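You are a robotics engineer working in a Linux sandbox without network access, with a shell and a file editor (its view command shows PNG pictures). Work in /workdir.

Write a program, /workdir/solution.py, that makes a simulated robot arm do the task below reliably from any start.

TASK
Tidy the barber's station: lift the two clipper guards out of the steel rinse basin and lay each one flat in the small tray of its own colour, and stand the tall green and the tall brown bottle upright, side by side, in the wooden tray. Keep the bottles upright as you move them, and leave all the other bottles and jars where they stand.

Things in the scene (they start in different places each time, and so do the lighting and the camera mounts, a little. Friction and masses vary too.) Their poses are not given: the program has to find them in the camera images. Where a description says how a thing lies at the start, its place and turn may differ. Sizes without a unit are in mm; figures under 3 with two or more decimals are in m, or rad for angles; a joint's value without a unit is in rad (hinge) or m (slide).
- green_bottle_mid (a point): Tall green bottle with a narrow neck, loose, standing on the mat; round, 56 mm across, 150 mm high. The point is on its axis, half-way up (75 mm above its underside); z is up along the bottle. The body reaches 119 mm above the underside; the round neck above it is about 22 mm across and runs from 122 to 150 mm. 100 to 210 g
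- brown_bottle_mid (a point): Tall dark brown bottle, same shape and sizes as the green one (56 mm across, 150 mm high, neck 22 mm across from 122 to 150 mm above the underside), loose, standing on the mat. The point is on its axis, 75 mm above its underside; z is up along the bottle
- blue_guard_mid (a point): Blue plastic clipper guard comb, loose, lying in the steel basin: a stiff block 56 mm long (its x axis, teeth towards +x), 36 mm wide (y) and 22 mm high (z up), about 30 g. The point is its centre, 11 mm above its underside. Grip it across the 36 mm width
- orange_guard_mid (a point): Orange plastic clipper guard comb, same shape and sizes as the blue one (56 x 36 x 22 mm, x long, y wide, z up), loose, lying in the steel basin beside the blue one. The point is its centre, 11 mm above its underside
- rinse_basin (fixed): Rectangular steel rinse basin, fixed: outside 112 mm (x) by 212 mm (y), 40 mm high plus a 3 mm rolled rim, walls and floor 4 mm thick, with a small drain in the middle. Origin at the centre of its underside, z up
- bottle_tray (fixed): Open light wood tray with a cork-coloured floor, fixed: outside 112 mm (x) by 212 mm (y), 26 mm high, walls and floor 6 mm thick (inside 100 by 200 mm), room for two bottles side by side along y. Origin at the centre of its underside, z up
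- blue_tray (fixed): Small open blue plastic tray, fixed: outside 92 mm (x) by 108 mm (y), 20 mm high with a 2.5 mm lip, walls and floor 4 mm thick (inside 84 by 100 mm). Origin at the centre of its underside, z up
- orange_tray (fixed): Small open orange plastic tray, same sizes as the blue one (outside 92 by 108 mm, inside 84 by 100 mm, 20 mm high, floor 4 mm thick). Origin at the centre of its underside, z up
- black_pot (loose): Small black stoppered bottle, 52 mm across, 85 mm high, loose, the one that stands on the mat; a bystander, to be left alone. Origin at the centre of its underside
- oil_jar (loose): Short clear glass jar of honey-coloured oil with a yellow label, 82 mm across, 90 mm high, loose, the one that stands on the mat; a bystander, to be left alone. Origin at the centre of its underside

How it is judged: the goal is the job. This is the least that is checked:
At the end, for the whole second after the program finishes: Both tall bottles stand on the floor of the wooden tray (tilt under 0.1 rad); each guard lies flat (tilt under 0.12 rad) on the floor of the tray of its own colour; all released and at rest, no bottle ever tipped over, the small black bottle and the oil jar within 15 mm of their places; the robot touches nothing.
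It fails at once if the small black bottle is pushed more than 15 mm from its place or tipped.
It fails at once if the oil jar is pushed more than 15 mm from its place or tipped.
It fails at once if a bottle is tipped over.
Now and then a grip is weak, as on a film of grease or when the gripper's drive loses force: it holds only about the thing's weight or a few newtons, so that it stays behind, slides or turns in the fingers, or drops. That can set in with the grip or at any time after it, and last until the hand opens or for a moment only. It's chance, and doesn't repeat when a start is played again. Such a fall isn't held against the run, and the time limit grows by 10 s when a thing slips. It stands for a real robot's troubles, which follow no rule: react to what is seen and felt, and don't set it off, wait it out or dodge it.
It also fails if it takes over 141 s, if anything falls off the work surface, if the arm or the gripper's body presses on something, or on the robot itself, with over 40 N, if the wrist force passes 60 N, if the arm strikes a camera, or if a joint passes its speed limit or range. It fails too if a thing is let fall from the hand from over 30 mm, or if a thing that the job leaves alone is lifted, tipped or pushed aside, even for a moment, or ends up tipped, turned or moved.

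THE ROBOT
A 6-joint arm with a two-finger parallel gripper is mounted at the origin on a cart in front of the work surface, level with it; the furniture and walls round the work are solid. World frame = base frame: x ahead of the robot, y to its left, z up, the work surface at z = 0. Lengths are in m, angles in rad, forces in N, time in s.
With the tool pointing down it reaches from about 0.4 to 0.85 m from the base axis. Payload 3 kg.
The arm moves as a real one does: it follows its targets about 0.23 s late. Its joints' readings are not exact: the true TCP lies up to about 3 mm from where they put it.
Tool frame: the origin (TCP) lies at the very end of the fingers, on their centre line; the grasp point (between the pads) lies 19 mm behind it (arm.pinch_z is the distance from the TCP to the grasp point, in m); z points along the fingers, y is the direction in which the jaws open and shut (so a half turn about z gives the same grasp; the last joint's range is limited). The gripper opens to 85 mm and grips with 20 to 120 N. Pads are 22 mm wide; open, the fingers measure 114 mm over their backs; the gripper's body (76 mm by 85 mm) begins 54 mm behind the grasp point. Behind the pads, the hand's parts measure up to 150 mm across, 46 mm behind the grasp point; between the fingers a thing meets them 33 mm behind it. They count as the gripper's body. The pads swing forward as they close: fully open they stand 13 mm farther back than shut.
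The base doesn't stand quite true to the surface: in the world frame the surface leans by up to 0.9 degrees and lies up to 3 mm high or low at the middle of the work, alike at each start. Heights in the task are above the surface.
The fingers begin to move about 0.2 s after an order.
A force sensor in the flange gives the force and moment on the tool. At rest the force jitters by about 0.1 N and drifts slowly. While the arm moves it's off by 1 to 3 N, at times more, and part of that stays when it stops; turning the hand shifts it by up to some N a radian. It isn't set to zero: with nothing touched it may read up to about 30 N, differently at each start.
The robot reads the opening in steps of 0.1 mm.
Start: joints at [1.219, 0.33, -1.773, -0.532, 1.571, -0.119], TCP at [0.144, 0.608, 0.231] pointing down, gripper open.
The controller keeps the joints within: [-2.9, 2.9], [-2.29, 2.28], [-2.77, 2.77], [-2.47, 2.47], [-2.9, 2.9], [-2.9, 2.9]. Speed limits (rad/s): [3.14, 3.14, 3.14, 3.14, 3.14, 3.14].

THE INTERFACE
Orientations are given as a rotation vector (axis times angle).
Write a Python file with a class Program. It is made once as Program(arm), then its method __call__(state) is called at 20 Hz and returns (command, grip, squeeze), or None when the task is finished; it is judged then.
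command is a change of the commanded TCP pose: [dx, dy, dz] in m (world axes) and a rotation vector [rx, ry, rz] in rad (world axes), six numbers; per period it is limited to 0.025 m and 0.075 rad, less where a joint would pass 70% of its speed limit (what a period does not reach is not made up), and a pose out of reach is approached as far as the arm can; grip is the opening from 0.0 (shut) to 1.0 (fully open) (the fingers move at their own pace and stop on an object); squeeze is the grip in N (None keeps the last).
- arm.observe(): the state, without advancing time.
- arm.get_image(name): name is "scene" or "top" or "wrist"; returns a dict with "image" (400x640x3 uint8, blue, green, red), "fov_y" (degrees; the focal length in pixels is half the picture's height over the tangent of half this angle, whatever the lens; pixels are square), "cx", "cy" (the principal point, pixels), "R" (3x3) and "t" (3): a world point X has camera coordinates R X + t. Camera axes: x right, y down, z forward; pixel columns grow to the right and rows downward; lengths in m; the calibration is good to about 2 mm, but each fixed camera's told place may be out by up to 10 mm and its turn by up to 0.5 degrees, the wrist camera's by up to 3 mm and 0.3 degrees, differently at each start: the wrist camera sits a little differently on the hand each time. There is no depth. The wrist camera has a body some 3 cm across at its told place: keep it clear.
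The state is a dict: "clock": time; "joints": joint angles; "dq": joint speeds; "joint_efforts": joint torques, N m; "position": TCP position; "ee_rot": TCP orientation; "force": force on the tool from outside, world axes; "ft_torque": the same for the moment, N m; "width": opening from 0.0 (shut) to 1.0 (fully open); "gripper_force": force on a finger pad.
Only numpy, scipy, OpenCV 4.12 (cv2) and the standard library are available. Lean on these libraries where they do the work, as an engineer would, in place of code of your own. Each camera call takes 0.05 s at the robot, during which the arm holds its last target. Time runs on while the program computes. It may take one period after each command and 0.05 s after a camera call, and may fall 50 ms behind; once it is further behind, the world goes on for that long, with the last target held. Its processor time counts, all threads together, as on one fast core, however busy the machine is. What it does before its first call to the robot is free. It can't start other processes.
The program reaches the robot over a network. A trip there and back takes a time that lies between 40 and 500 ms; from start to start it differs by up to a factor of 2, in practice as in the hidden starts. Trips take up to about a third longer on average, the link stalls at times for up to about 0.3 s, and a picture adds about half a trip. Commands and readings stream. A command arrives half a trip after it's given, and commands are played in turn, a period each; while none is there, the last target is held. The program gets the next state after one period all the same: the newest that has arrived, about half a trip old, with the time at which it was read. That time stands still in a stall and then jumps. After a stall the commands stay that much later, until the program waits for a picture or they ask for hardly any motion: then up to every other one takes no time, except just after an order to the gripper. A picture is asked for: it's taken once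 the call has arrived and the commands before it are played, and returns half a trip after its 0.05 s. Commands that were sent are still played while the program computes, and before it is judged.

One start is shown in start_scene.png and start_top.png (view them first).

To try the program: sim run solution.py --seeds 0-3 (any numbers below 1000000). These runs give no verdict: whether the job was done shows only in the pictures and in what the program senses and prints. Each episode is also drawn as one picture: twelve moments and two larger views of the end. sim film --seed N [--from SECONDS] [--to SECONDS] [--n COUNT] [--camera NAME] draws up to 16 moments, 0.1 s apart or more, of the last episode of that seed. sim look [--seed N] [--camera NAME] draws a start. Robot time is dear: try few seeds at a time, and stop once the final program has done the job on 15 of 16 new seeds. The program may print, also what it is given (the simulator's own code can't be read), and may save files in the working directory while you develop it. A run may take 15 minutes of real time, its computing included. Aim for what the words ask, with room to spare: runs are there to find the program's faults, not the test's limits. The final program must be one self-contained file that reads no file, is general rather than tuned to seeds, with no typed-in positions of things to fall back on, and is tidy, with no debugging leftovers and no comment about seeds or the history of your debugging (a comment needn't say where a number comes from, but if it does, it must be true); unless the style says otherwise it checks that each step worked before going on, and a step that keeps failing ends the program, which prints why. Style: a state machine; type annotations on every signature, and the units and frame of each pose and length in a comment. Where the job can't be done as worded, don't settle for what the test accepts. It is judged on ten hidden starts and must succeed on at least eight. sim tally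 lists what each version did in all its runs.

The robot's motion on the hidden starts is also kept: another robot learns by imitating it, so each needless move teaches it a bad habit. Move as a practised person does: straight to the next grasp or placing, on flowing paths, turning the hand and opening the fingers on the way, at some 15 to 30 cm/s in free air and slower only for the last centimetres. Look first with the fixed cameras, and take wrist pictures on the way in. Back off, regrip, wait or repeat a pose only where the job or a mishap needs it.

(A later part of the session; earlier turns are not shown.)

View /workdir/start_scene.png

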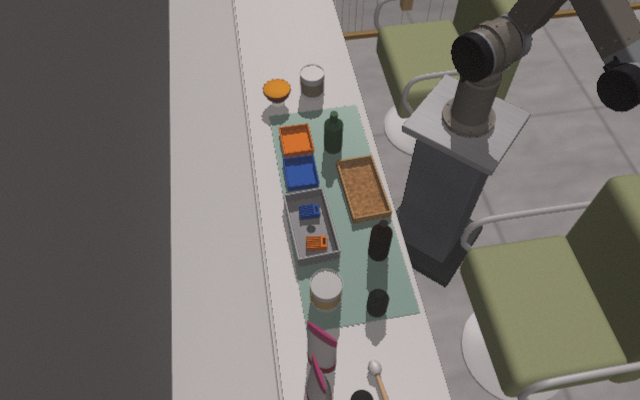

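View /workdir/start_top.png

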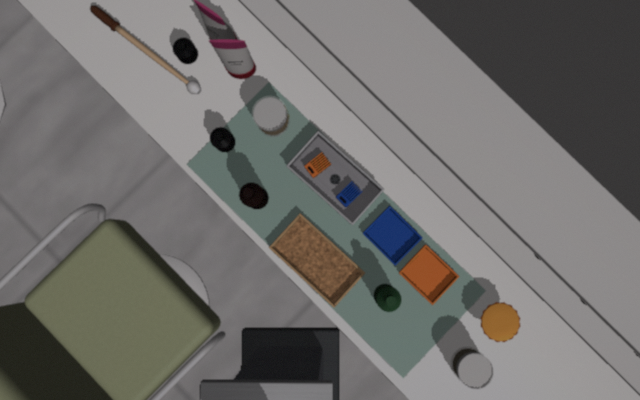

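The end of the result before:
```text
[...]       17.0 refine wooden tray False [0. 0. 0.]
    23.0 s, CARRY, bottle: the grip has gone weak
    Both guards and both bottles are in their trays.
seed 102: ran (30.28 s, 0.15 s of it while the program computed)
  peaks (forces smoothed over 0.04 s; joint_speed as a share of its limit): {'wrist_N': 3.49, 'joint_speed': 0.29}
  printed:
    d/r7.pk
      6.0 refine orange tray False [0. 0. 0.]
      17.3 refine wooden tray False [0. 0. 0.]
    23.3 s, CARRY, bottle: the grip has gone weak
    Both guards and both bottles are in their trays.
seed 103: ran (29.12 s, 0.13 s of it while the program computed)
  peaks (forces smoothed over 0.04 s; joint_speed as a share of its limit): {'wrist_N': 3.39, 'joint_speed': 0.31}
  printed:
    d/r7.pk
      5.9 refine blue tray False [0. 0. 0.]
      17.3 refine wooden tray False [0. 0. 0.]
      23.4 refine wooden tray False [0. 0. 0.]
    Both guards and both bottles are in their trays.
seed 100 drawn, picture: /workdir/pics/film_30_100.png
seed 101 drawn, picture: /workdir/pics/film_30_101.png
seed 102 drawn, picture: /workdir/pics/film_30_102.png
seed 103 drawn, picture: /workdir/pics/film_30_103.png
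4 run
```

```bash
cd /workdir; cat > ends.py <<'E'
import cv2,sys,numpy as np
ims=[]
for f in sys.argv[1:]:
    a=cv2.imread(f)[675:]; a=np.hstack([a[:,100:560],a[40:420,700:1130][:0].reshape(0,0,3) if 0 else a[:,720:1130]]); cv2.putText(a,f.split('_')[-1][:-4],(5,440),0,1,(0,255,255),2); ims.append(a)
while len(ims)%2: ims.append(ims[0]*0)
cv2.imwrite('a.png',np.vstack([np.hstack(ims[i:i+2]) for i in range(0,len(ims),2)]))
E
sim run solution.py --seeds 104-107; python3 ends.py pics/film_*_10[0-7].png
```

View /workdir/a.png

```text
seed 104: ran (27.58 s, 0.12 s of it while the program computed)
  peaks (forces smoothed over 0.04 s; joint_speed as a share of its limit): {'wrist_N': 8.5, 'joint_speed': 0.29}
  printed:
    Both guards and both bottles are in their trays.
seed 105: ran (28.12 s, 0.09 s of it while the program computed)
  peaks (forces smoothed over 0.04 s; joint_speed as a share of its limit): {'wrist_N': 3.39, 'joint_speed': 0.33}
  printed:
    Both guards and both bottles are in their trays.
seed 106: ran (32.77 s, 0.12 s of it while the program computed)
  peaks (forces smoothed over 0.04 s; joint_speed as a share of its limit): {'wrist_N': 3.52, 'joint_speed': 0.31}
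  printed:
    19.0 s, CARRY, bottle: it slipped out of the fingers
    Both guards and both bottles are in their trays.
seed 107: ran (27.27 s, 0.12 s of it while the program computed)
  peaks (forces smoothed over 0.04 s; joint_speed as a share of its limit): {'wrist_N': 3.19, 'joint_speed': 0.31}
  printed:
    Both guards and both bottles are in their trays.
seed 104 drawn, picture: /workdir/pics/film_34_104.png
seed 105 drawn, picture: /workdir/pics/film_34_105.png
seed 106 drawn, picture: /workdir/pics/film_34_106.png
seed 107 drawn, picture: /workdir/pics/film_34_107.png
4 run
```

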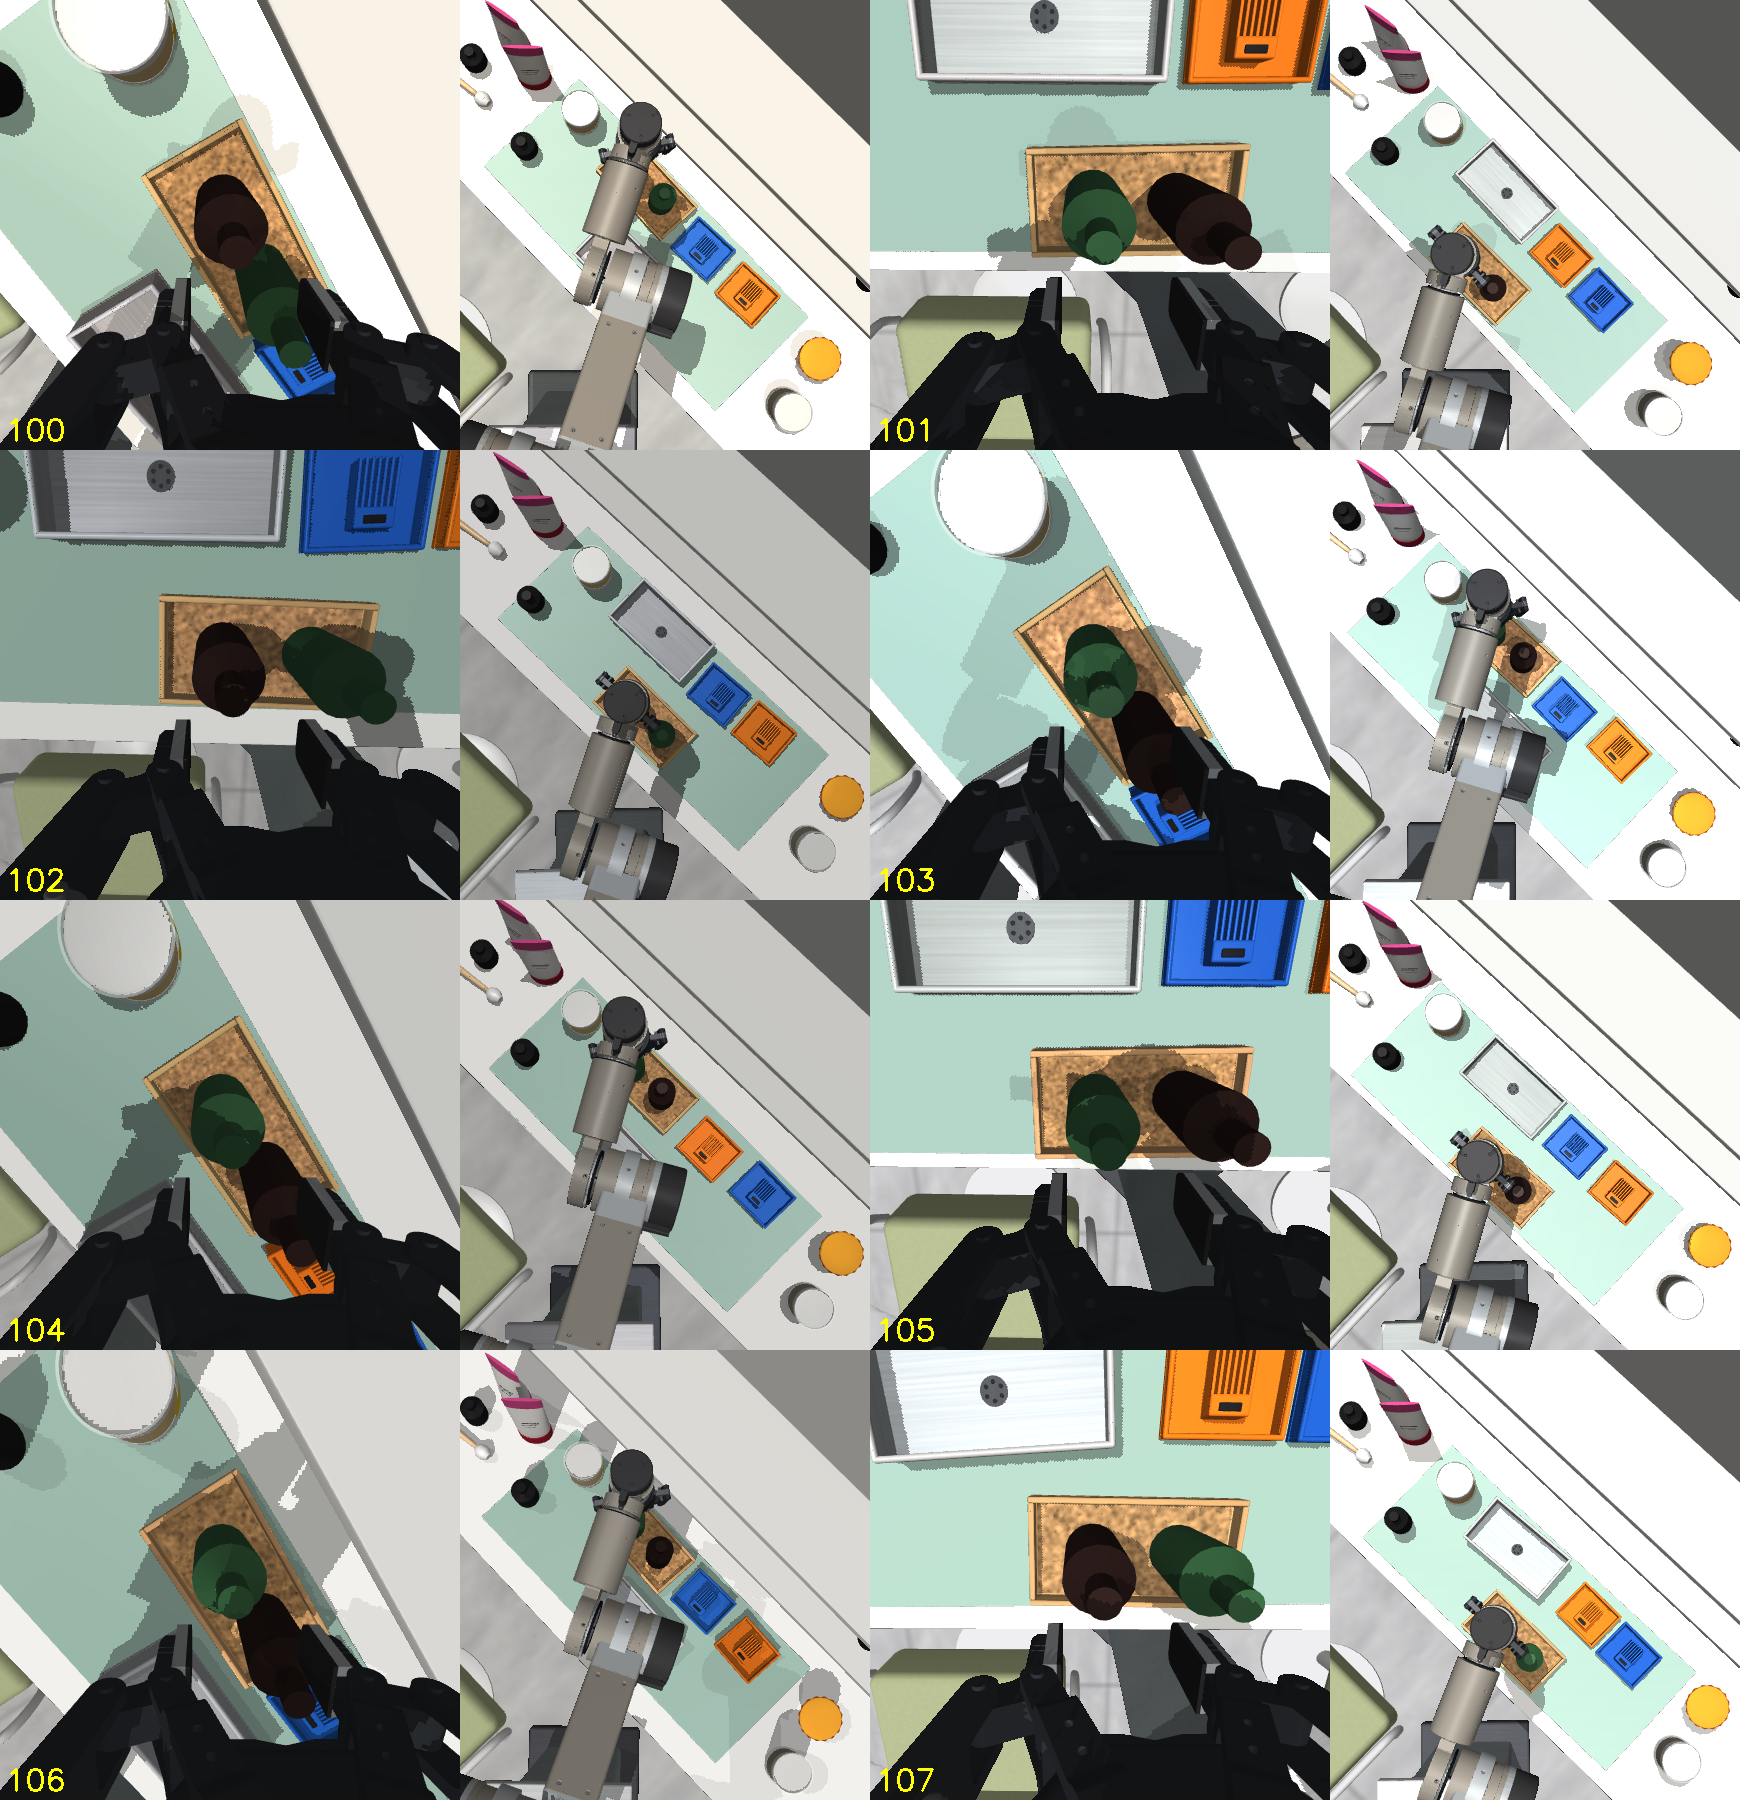

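```bash
cd /workdir; cat > fk.py <<'E'
from sol import *
import pickle,u
R=Rotation
def j4(q):
    r1=R.from_euler('z',q[0]);r2=r1*R.from_euler('y',q[1]);r3=r2*R.from_euler('y',-q[2]);r4=r3*R.from_euler('y',q[3])
    p=np.array([0,0,.27552])+r1.apply([0,.07419,0])+r2.apply([0,0,.3619])+r3.apply([0,0,.31484])
    return p,r1.apply([0,1,0]),r4.apply([0,0,1])
def cyl(c,ax,r,a0,a1):
    e1=np.cross(ax,[0,0,1]);e1/=np.linalg.norm(e1);e2=np.cross(ax,e1);t=np.linspace(0,6.283,60)[:,None]
    return np.vstack([c+a*ax+r*(np.cos(t)*e1+np.sin(t)*e2) for a in (a0,a1)])
if __name__=='__main__':
  ims=[]
  for k in (1,8):
    log,pics,ev=pickle.load(open(f'd/r{k}.pk','rb'))
    for n,cur,im,st,pose in pics[-2:]:
        p,y,l=j4(log[-1][1]['joints']); a=cv2.resize(im['image'],None,fx=4,fy=4,interpolation=cv2.INTER_CUBIC); a=((a/255)**.6*255).astype('u1')
        for P in (cyl(p,y,.052,-.16,.03),cyl(p,l,.04,.07,.19)):
            for q in u.proj(im,P): cv2.circle(a,tuple((q*4).astype(int)),1,(0,0,255),-1)
        c=(u.proj(im,p)*4).astype(int); a=cv2.copyMakeBorder(a,400,400,400,400,0); ims.append(a[c[1]+50:c[1]+750,c[0]:c[0]+800])
  cv2.imwrite('a.png',np.vstack([np.hstack(ims[:2]),np.hstack(ims[2:])]))
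E
python3 fk.py
```

View /workdir/a.png

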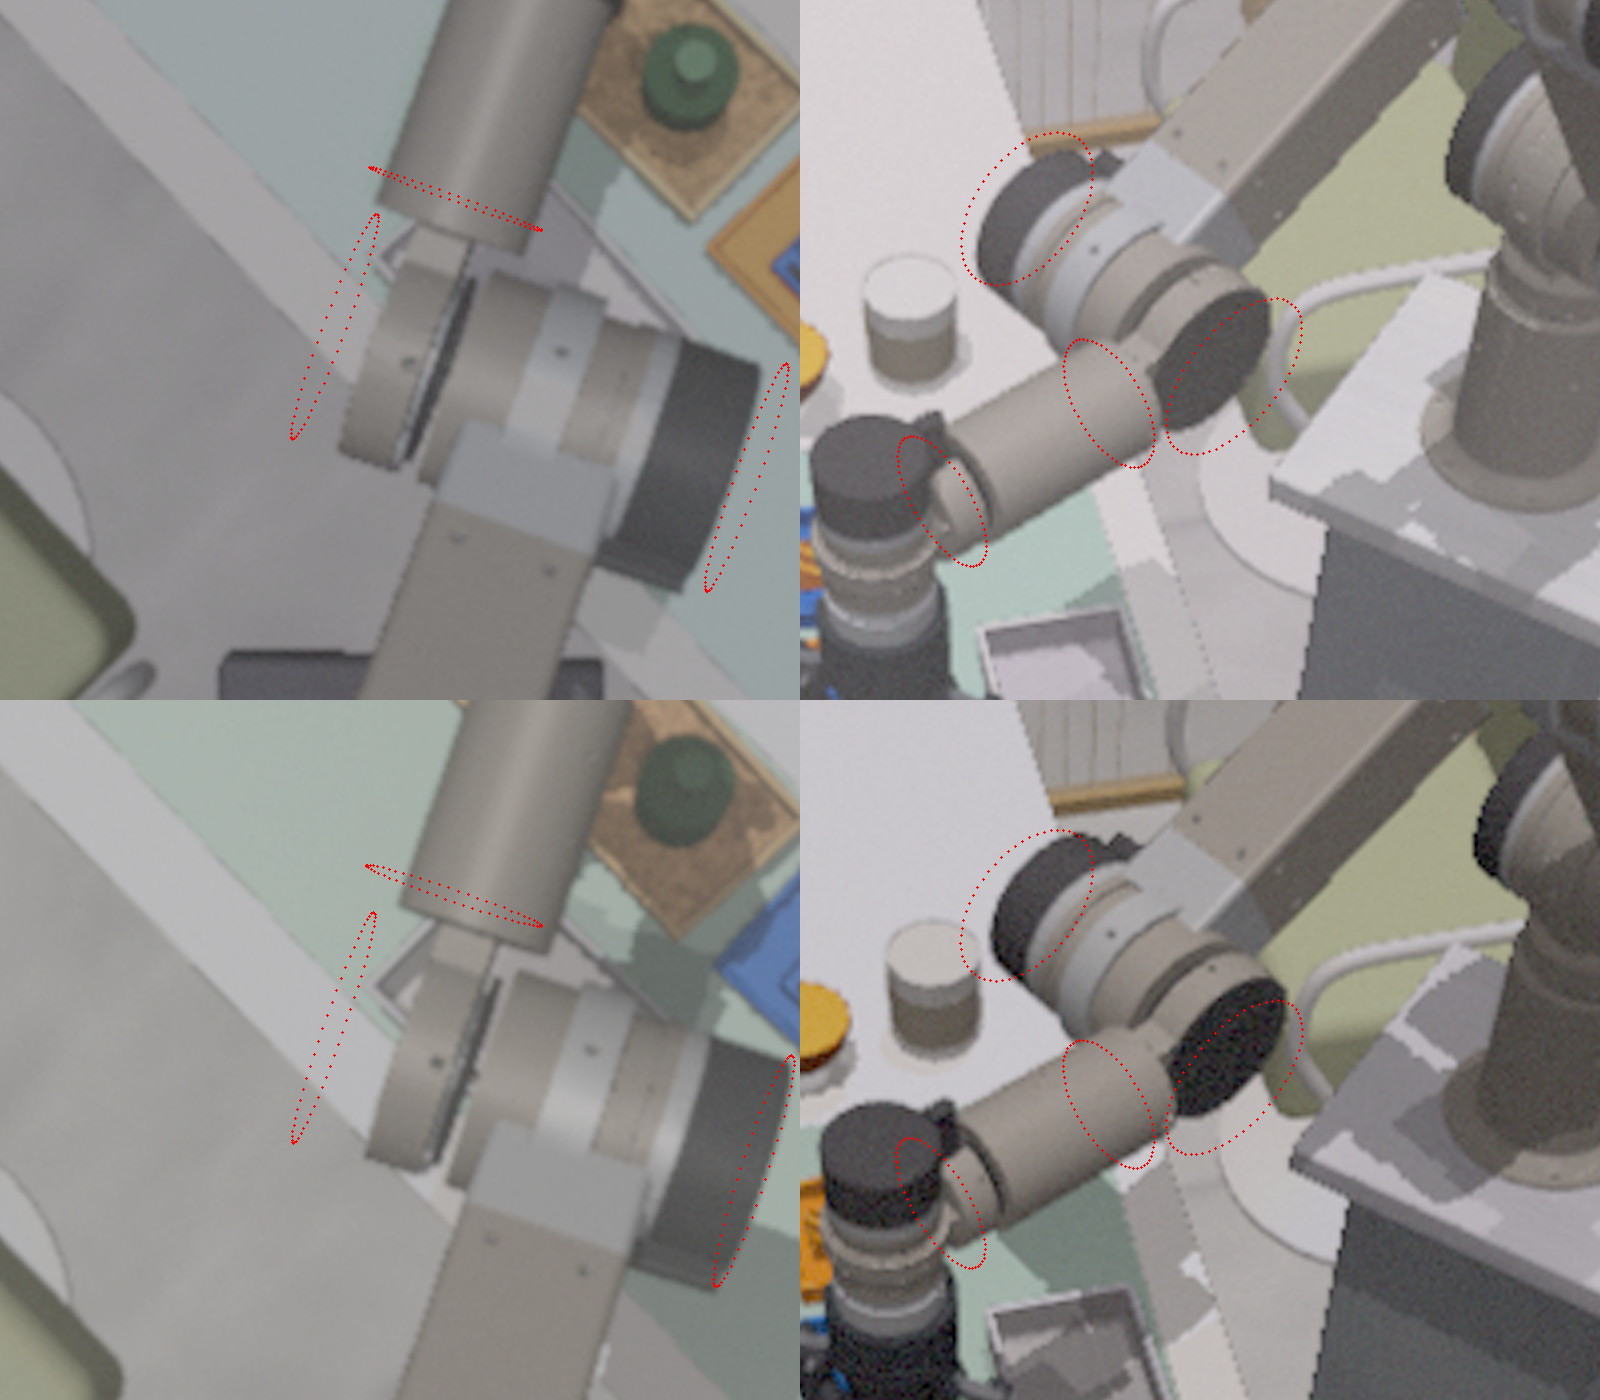

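```bash
cd /workdir; cat > cl.py <<'E'
from fk import *
import sys
def frames(pose):
    z=hand_rotation(pose).apply([0,0,1]); w=pose[:3]-.2269*z
    a=np.arctan2(w[1],w[0])-np.arcsin(.07419/np.hypot(*w[:2])); y=heading(a+np.pi/2); l=np.cross(z,y); l/=np.linalg.norm(l)
    if l@heading(a)<0: l=-l
    return w-.232*l,y,l
def cd(P,c,ax,r,a0,a1):
    d=P-c; a=d@ax; rad=np.linalg.norm(d-a[:,None]*ax,axis=1)-r; e=np.maximum(a0-a,a-a1)
    return (np.hypot(np.maximum(rad,0),np.maximum(e,0))+np.minimum(np.maximum(rad,e),0)).min()
def gap(pose,S):
    P=np.vstack([b.to_world(np.vstack(b.shape.parts)) for b in S.bottles]); p,y,l=frames(pose)
    return cd(P,p,y,.051,-.157,.013),cd(P,p,l,.036,.06,.25)
if __name__=='__main__':
 for k in range(16):
    d=u.load(k); S=find_station(Picture(d['top']),Picture(d['scene'])); o=[];wall=[]
    for g,t in zip(S.guards,S.small_trays):
        a,_=plan_guard_grasp(g,S); b=hand_pose(t.position+[0,0,.01],a[3]+wrap(t.yaw-a[3],np.pi),a[4])
        o+=[gap(a,S),gap(b,S)]
        wall+=[.72-.015-(p[:3]+hand_rotation(p).apply([.0795,-.021,-.1435]))@heading(-np.pi/4) for p in (a,b)]
    print(k,'housing',(np.array(o)[:,0]*1e3).round(),'link',(np.array(o)[:,1].min()*1e3).round(),'wall',(np.array(wall)*1e3).round())
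E
python3 cl.py
```

```text
0 housing [94. 74. 55. 88.] link 30.0 wall [43. 52. 48. 51.]
1 housing [ 39.  80. 100.  87.] link 31.0 wall [60. 60. 64. 51.]
2 housing [ 44. 104.  96.  78.] link 35.0 wall [67. 81. 73. 66.]
3 housing [77. 83. 20. 67.] link 38.0 wall [65. 69. 59. 65.]
4 housing [81. 86. 33. 73.] link 32.0 wall [64. 86. 79. 80.]
5 housing [205.  78. 170.  89.] link 31.0 wall [203.  45. 213.  38.]
6 housing [163.  84. 195.  84.] link 30.0 wall [218.  47. 206.  64.]
7 housing [ 49.  92. 100.  72.] link 32.0 wall [42. 55. 57. 45.]
8 housing [163.  99. 209.  78.] link 32.0 wall [221.  67. 225.  63.]
9 housing [180.  84. 140.  72.] link 32.0 wall [186.  28. 193.  32.]
10 housing [40. 81. 95. 65.] link 29.0 wall [82. 77. 69. 75.]
11 housing [166.  94. 203.  77.] link 33.0 wall [211.  54. 212.  48.]
12 housing [ 80. 104.  21.  74.] link 39.0 wall [ 74. 108.  81.  93.]
13 housing [84. 86. 19. 72.] link 32.0 wall [72. 93. 77. 97.]
14 housing [158.  84. 222.  94.] link 36.0 wall [238.  82. 251.  78.]
15 housing [199.  81. 137.  79.] link 35.0 wall [237.  77. 227.  89.]
```

```bash
cd /workdir; sim film --seed 106 --from 17.8 --to 22.3 --n 16; sed -n '1,12p;196,204p;620,745p' solution.py; python3 - <<'E'
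import ast
t=ast.parse(open('/workdir/solution.py').read())
for f in ast.walk(t):
    if isinstance(f,ast.FunctionDef) and (f.returns is None or any(a.annotation is None and a.arg!='self' for a in f.args.args)): print('unannotated',f.name)
import re,collections
src=open('/workdir/solution.py').read();c=collections.Counter(re.findall(r'\w+',src))
print([n for n in re.findall(r'^(?:\s*def |class )?([A-Za-z_]+)(?: =|\()',src,re.M) if c[n]==1])
E
```

```text
picture: /workdir/pics/part_0_106.png
"""Tidy the barber's station: guards into their trays, tall bottles into the wooden tray.

Units are m, rad, N and s. Poses are in the world (= base) frame unless a comment
says "tool frame", "own frame" (origin at the centre of a thing's underside, z up)
or "px" (picture columns and rows).

The fixed cameras give every thing's rough pose. Each guard and bottle then goes through
APPROACH (with a wrist picture on the way in), REACH, GRIP, CARRY, SET_DOWN and RELEASE.
A weak grip leads to REGRIP, a lost or misplaced thing to RECOVER.
"""
from __future__ import annotations



def find_rectangle(picture: Picture, thing: Thing, radius: float, yaws: Array, step: float,
                   ceiling: float = np.inf) -> tuple[Thing, float]:
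    """The place within radius (m) and the yaw where the thing stands out most, and by how much.

    yaws are in rad and the grid's step in m. The cue is clipped at ceiling,
    so that a more vivid neighbour does not outshine the thing.
    """
    opening: float  # m, between the pads on the way in and out
    height: float   # m, of the TCP above the thing's underside
    look: float     # m, of the TCP above the grasp pose for the picture on the way in
    hover: float    # m, above the grasp pose, from where the hand goes straight down


SIDE_GRASP = Grasp(GUARD.size[1], OPENING, height=0.006, look=0.105, hover=0.055)
END_GRASP = replace(SIDE_GRASP, width=GUARD.size[0], opening=GUARD.size[0] + 2 * PLAY)
NECK_GRASP = Grasp(0.022, OPENING, height=0.126, look=0.055, hover=0.035)


def plan_guard_grasp(guard: Thing, station: Station) -> tuple[Array, Grasp]:
    """The hand pose and grasp that leave the fingers most room beside the guard and the fixtures' walls.

    The grasp is across the guard's width, unless it has fallen with a side against a wall.
    """
    shifts = np.linspace(-0.005, 0.005, 11)  # m, along the jaws
    options = []
    # Each way to grip: its turn (rad) and slide (m) on the guard, and the room (m) it must gain to be chosen.
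    for grasp, turn, slide, penalty in ((SIDE_GRASP, 0.0, 0.0, 0.0), (SIDE_GRASP, 0.0, 0.014, 0.003),
                                        (SIDE_GRASP, 0.0, -0.014, 0.003), (END_GRASP, np.pi / 2, 0.0, 0.004)):
        yaw = station.outward + wrap(guard.yaw + turn - station.outward, np.pi)
        ahead, left = heading(yaw), heading(yaw + np.pi / 2)
        centres = guard.position + slide * ahead + shifts[:, None] * left
        fingers = np.array([x * ahead + side * (grasp.opening / 2 + y) * left for side in (-1, 1)
                            for x in (-0.011, 0, 0.011) for y in (0, FINGER / 2, FINGER)])
        to_walls = np.min([np.abs(fixture.distance(centres[:, None] + fingers) + 0.004) - 0.004
                           for fixture in station.fixtures], axis=(0, 2))
        room = np.minimum(to_walls, PLAY - np.abs(shifts))
        best = int(room.argmax())
        pose = hand_pose(centres[best] + [0, 0, grasp.height], yaw, GUARD_LEAN)
        least = min(room[best], hand_room(pose, station.bottles + station.bystanders))  # m
        options.append((least - penalty, pose, grasp))
    return max(options, key=lambda option: option[0])[1:]


def plan_bottle_grasp(bottle: Thing, station: Station) -> tuple[Array, Grasp]:
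    """The hand pose and grasp for a bottle's neck; the hand keeps this heading until it lets go."""
    depth = max(thing.position @ heading(station.outward) for thing in (bottle, station.wood_tray))
    turn = WALL_TURN if depth > np.mean(station.rows()) else 0.0
    return hand_pose(bottle.position + [0, 0, NECK_GRASP.height], station.outward + turn, 0.0), NECK_GRASP


@dataclass(eq=False)
class Job:
    thing: Thing
    tray: Thing
    slot: Array          # m, the tray's own frame: where the thing's underside goes
    plan: Callable[[Thing, Station], tuple[Array, Grasp]]
    sighted: bool = False  # whether the wrist camera has already fixed the thing's pose
    mishaps: int = 0

    def accepts(self, thing: Thing, fallen: bool) -> bool:
        """Whether the thing, at this pose, is where it belongs. A fallen guard near a wall may lean on it."""
        if thing.shape is BOTTLE:
            return bool(np.linalg.norm((self.tray.to_own(thing.position) - self.slot)[:2]) < 0.015)
        return bool(self.tray.distance(thing.to_world(thing.shape.parts[0])).max() < (-0.014 if fallen else -0.005))


class State(Enum):
    SURVEY = auto()
    APPROACH = auto()
    REACH = auto()
    GRIP = auto()
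    REGRIP = auto()
    CARRY = auto()
    SET_DOWN = auto()
    RELEASE = auto()
    RECOVER = auto()
    WITHDRAW = auto()
    DONE = auto()


class Mishap(Exception):
    """Something went wrong that another try, starting in the given state, may mend."""

    def __init__(self, reason: str, remedy: State = State.RECOVER) -> None:
        super().__init__(reason)
        self.remedy = remedy


Motion = Generator[Array, None, None]  # yields a hand pose each period
Step = Generator[Array, None, State]   # likewise, and returns the state to go to


class Program:
    """A state machine: each state is the method of its name, which yields the hand pose for each period."""

    def __init__(self, arm: Any) -> None:
        self.arm = arm
        self.reading: dict[str, Any] = arm.observe()
        self.rotation = Rotation.from_rotvec(self.reading["ee_rot"])  # commanded, tool to world frame
        x_axis = self.rotation.apply([1, 0, 0])
        self.pose = hand_pose(self.reading["position"], np.arctan2(x_axis[1], x_axis[0]), 0.0)  # commanded hand pose
        self.opening = FULL_OPENING  # m, commanded
        self.forces: deque[Array] = deque(maxlen=12)  # N, world axes, the latest readings
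        self.touching_until = 0.0  # s, until when the force still shows an intended contact
        self.station: Station
        self.jobs: list[Job] = []
        self.grasp = SIDE_GRASP
        self.grip_pose = self.pose  # hand pose in which the fingers last closed
        self.holding = False
        self.view: Picture  # the latest wrist picture on the way in
        self.aligned = False  # whether the survey has been shifted to agree with the wrist camera
        self.steps = self.run()

    def __call__(self, state: dict[str, Any]) -> tuple[Array, float, float] | None:
        """The change of the commanded pose (m and rad, world axes), the opening (0 to 1) and the squeeze (N)."""
        self.reading = state
        self.forces.append(np.asarray(state["force"]))
        pose = next(self.steps, None)
        if pose is None:
            return None
        rotation = hand_rotation(pose)
        command = np.concatenate([pose[:3] - self.pose[:3], (rotation * self.rotation.inv()).as_rotvec()])
        self.pose, self.rotation = pose, rotation
        return command, self.opening / FULL_OPENING, SQUEEZE

    def run(self) -> Motion:
        state = State.SURVEY
        while state is not State.DONE:
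            try:
                state = yield from getattr(self, state.name.lower())()
            except Mishap as mishap:
                print(f"{self.reading['clock']:.1f} s, {state.name}, {self.job.thing.name}: {mishap}")
                self.job.mishaps += 1
['__call__', 'approach', 'regrip', 'carry', 'set_down', 'release', 'recover', 'withdraw']
```

View /workdir/pics/part_0_106.png

```bash
cd /workdir; sim run solution.py --seeds 108-113
```

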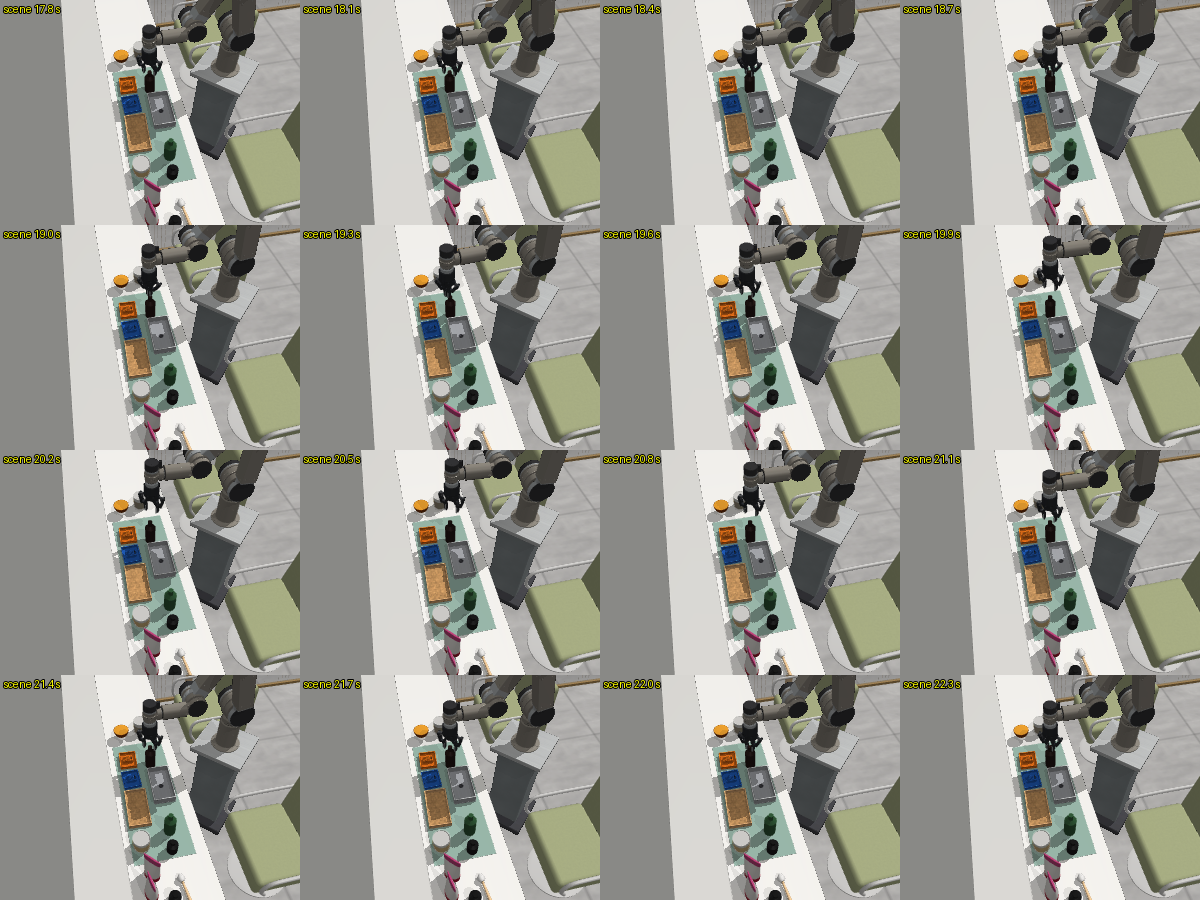

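```text
seed 108: ran (27.67 s, 0.13 s of it while the program computed)
  peaks (forces smoothed over 0.04 s; joint_speed as a share of its limit): {'wrist_N': 3.2, 'joint_speed': 0.32}
  printed:
    Both guards and both bottles are in their trays.
seed 109: ran (28.63 s, 0.12 s of it while the program computed)
  peaks (forces smoothed over 0.04 s; joint_speed as a share of its limit): {'wrist_N': 9.03, 'joint_speed': 0.34}
  printed:
    Both guards and both bottles are in their trays.
seed 110: ran (28.29 s, 0.13 s of it while the program computed)
  peaks (forces smoothed over 0.04 s; joint_speed as a share of its limit): {'wrist_N': 7.71, 'joint_speed': 0.29}
  printed:
    Both guards and both bottles are in their trays.
seed 111: ran (27.55 s, 0.12 s of it while the program computed)
  peaks (forces smoothed over 0.04 s; joint_speed as a share of its limit): {'wrist_N': 5.84, 'joint_speed': 0.32}
  printed:
    Both guards and both bottles are in their trays.
seed 112: ran (28.67 s)
  peaks (forces smoothed over 0.04 s; joint_speed as a share of its limit): {'wrist_N': 15.88, 'joint_speed': 0.39}
  printed:
    Both guards and both bottles are in their trays.
seed 113: ran (28.48 s, 0.05 s of it while the program computed)
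  peaks (forces smoothed over 0.04 s; joint_speed as a share of its limit): {'wrist_N': 2.91, 'joint_speed': 0.31}
  printed:
    Both guards and both bottles are in their trays.
seed 108 drawn, picture: /workdir/pics/film_40_108.png
seed 109 drawn, picture: /workdir/pics/film_40_109.png
seed 110 drawn, picture: /workdir/pics/film_40_110.png
seed 111 drawn, picture: /workdir/pics/film_40_111.png
seed 112 drawn, picture: /workdir/pics/film_40_112.png
seed 113 drawn, picture: /workdir/pics/film_40_113.png
6 run
```

```bash
cd /workdir; sim run solution.py --seeds 114-119; python3 ends.py pics/film_*_10[89].png pics/film_*_11[0-3].png; cp a.png b.png; python3 ends.py pics/film_*_11[4-9].png; sim tally | tail -3
```

View /workdir/b.png

View /workdir/a.png

```text
seed 114: ran (28.65 s, 0.14 s of it while the program computed)
  peaks (forces smoothed over 0.04 s; joint_speed as a share of its limit): {'wrist_N': 7.53, 'joint_speed': 0.35}
  printed:
    Both guards and both bottles are in their trays.
seed 115: ran (28.59 s, 0.16 s of it while the program computed)
  peaks (forces smoothed over 0.04 s; joint_speed as a share of its limit): {'wrist_N': 3.19, 'joint_speed': 0.28}
  printed:
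    Both guards and both bottles are in their trays.
seed 116: ran (28.56 s, 0.09 s of it while the program computed)
  peaks (forces smoothed over 0.04 s; joint_speed as a share of its limit): {'wrist_N': 2.89, 'joint_speed': 0.3}
  printed:
    Both guards and both bottles are in their trays.
seed 117: ran (28.44 s, 0.11 s of it while the program computed)
  peaks (forces smoothed over 0.04 s; joint_speed as a share of its limit): {'wrist_N': 2.97, 'joint_speed': 0.28}
  printed:
    Both guards and both bottles are in their trays.
seed 118: ran (29.19 s, 0.12 s of it while the program computed)
  peaks (forces smoothed over 0.04 s; joint_speed as a share of its limit): {'wrist_N': 16.44, 'joint_speed': 0.3}
  printed:
    Both guards and both bottles are in their trays.
seed 119: ran (28.68 s, 0.08 s of it while the program computed)
  peaks (forces smoothed over 0.04 s; joint_speed as a share of its limit): {'wrist_N': 4.24, 'joint_speed': 0.35}
  printed:
    Both guards and both bottles are in their trays.
seed 114 drawn, picture: /workdir/pics/film_46_114.png
seed 115 drawn, picture: /workdir/pics/film_46_115.png
seed 116 drawn, picture: /workdir/pics/film_46_116.png
seed 117 drawn, picture: /workdir/pics/film_46_117.png
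seed 118 drawn, picture: /workdir/pics/film_46_118.png
seed 119 drawn, picture: /workdir/pics/film_46_119.png
6 run
version 10, slid.py: 1 runs, on seeds 4; peak wrist force 53 N, highest fall 0 mm, largest shift of a thing to be left alone 0 mm
version 11, run.py: 4 runs, on seeds 100-103; peak wrist force 5 N, highest fall 0 mm, largest shift of a thing to be left alone 0 mm
version 12, solution.py as it stands: 16 runs, on seeds 104-119; peak wrist force 16 N, highest fall 0 mm, largest shift of a thing to be left alone 0 mm
```

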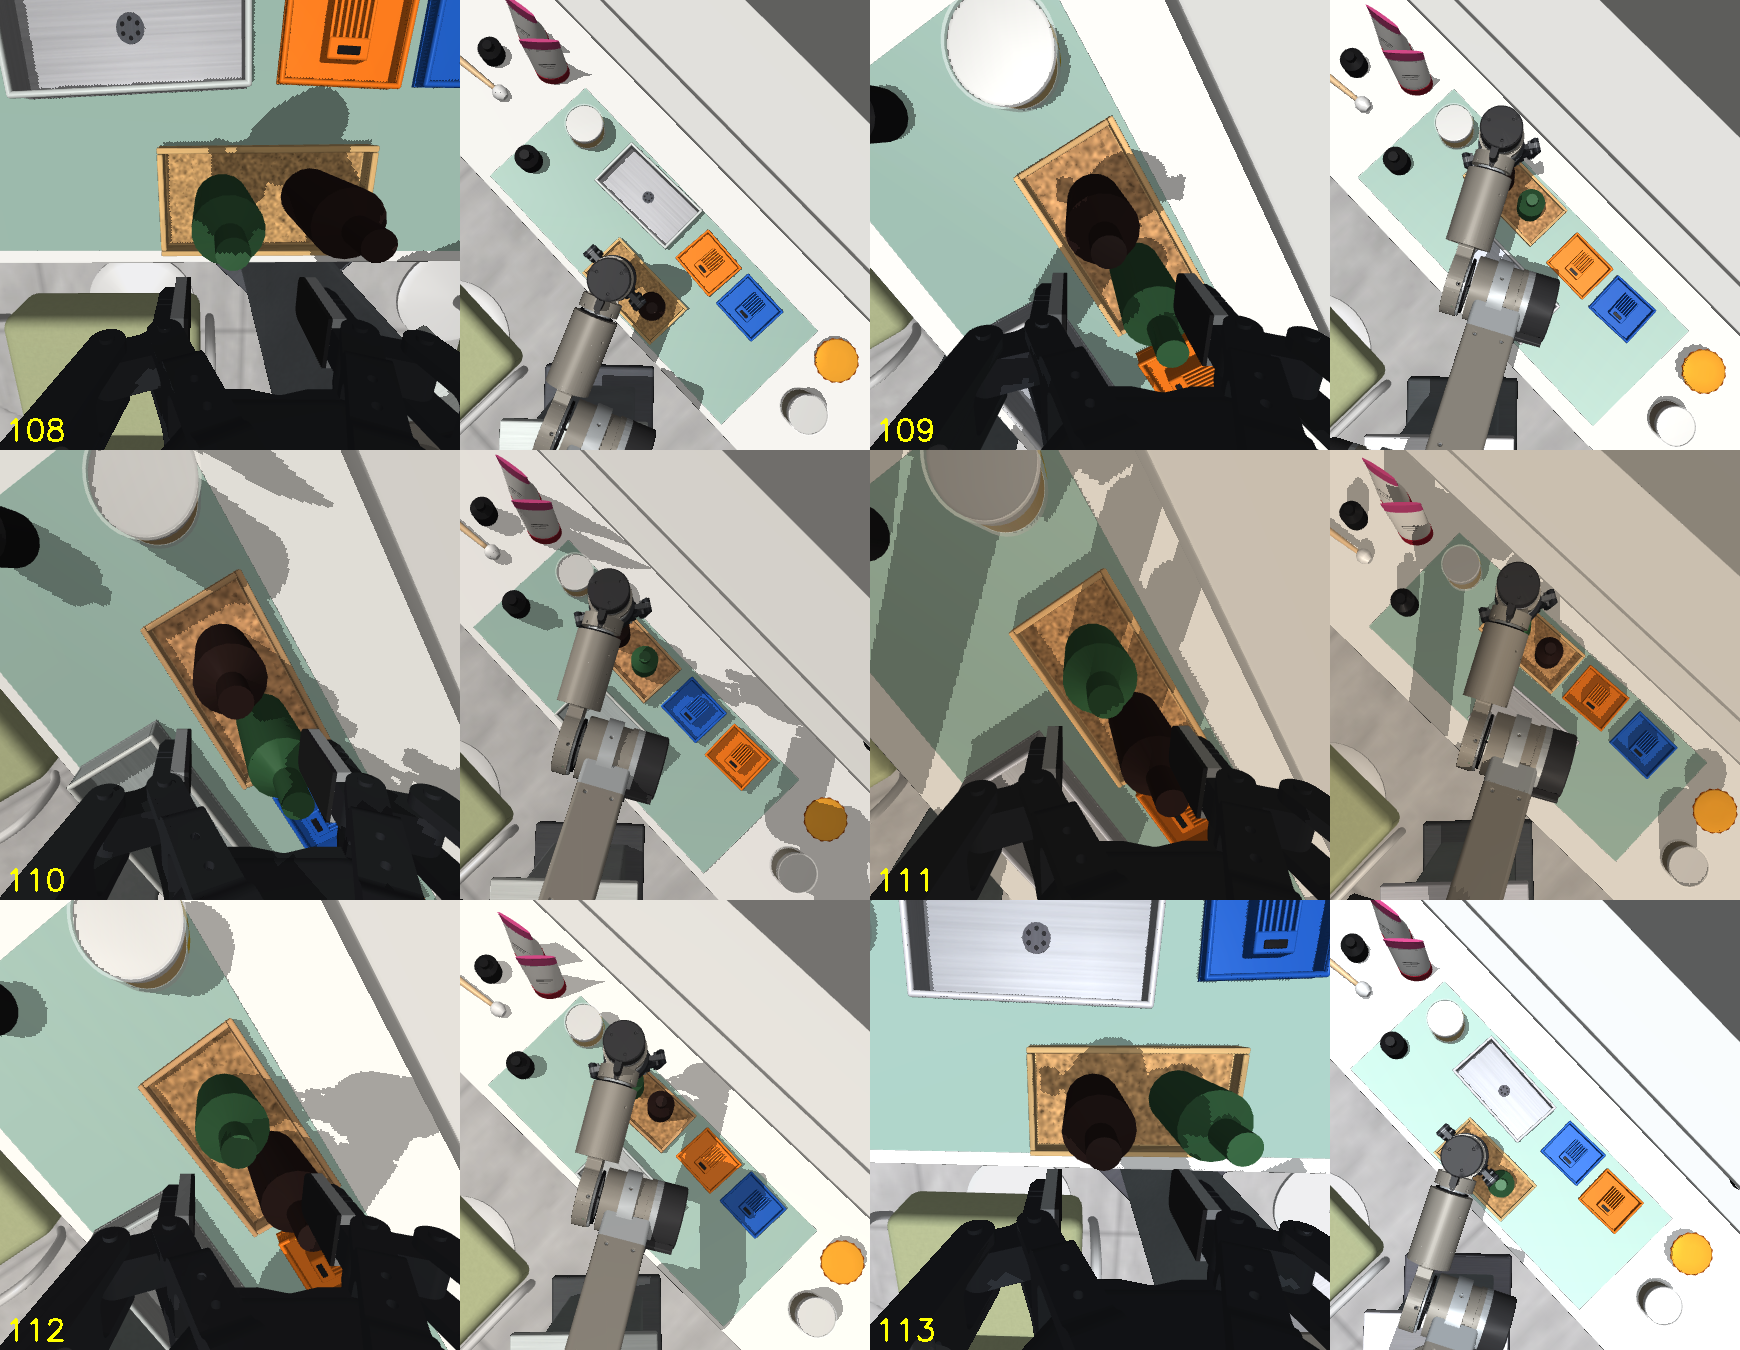

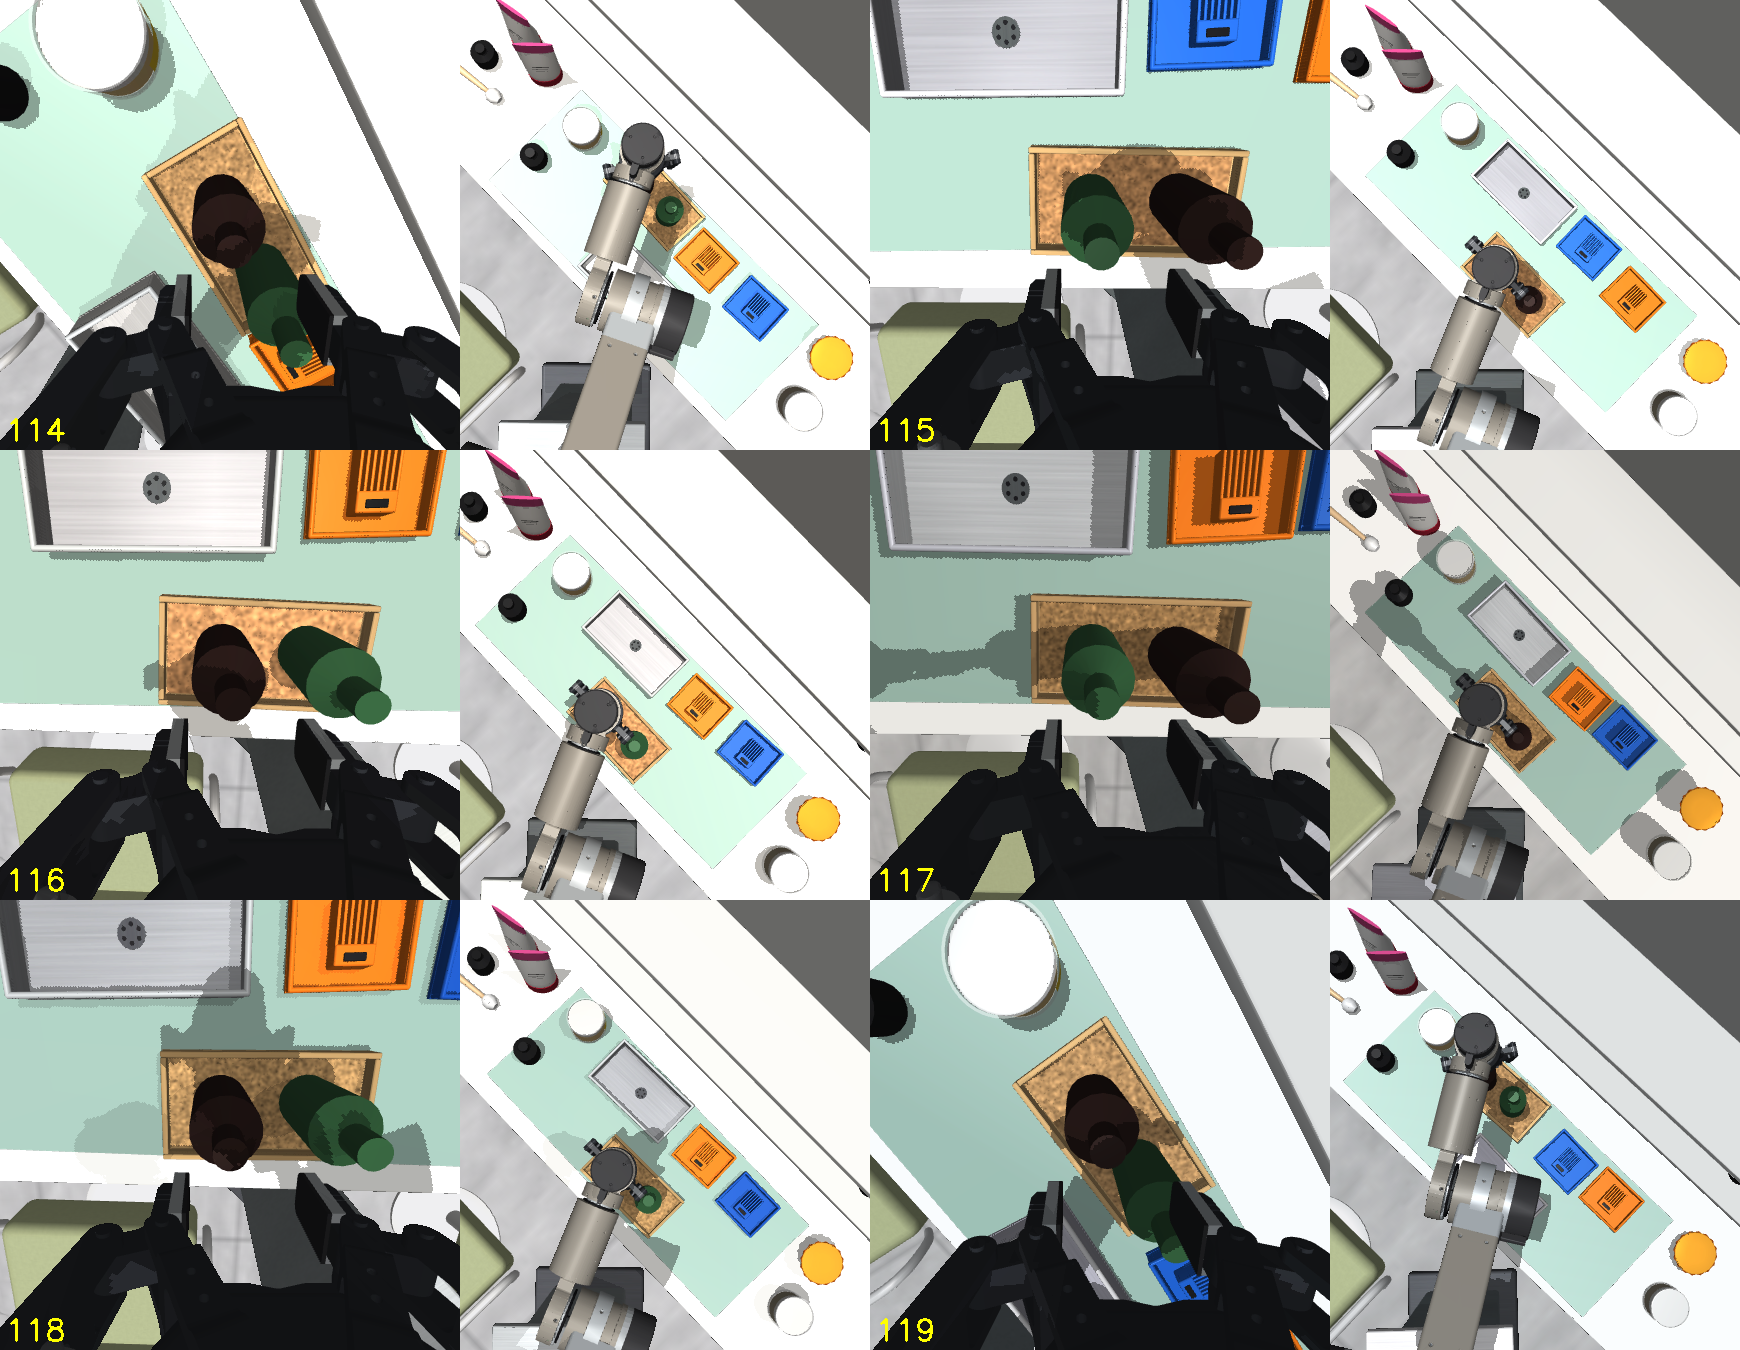

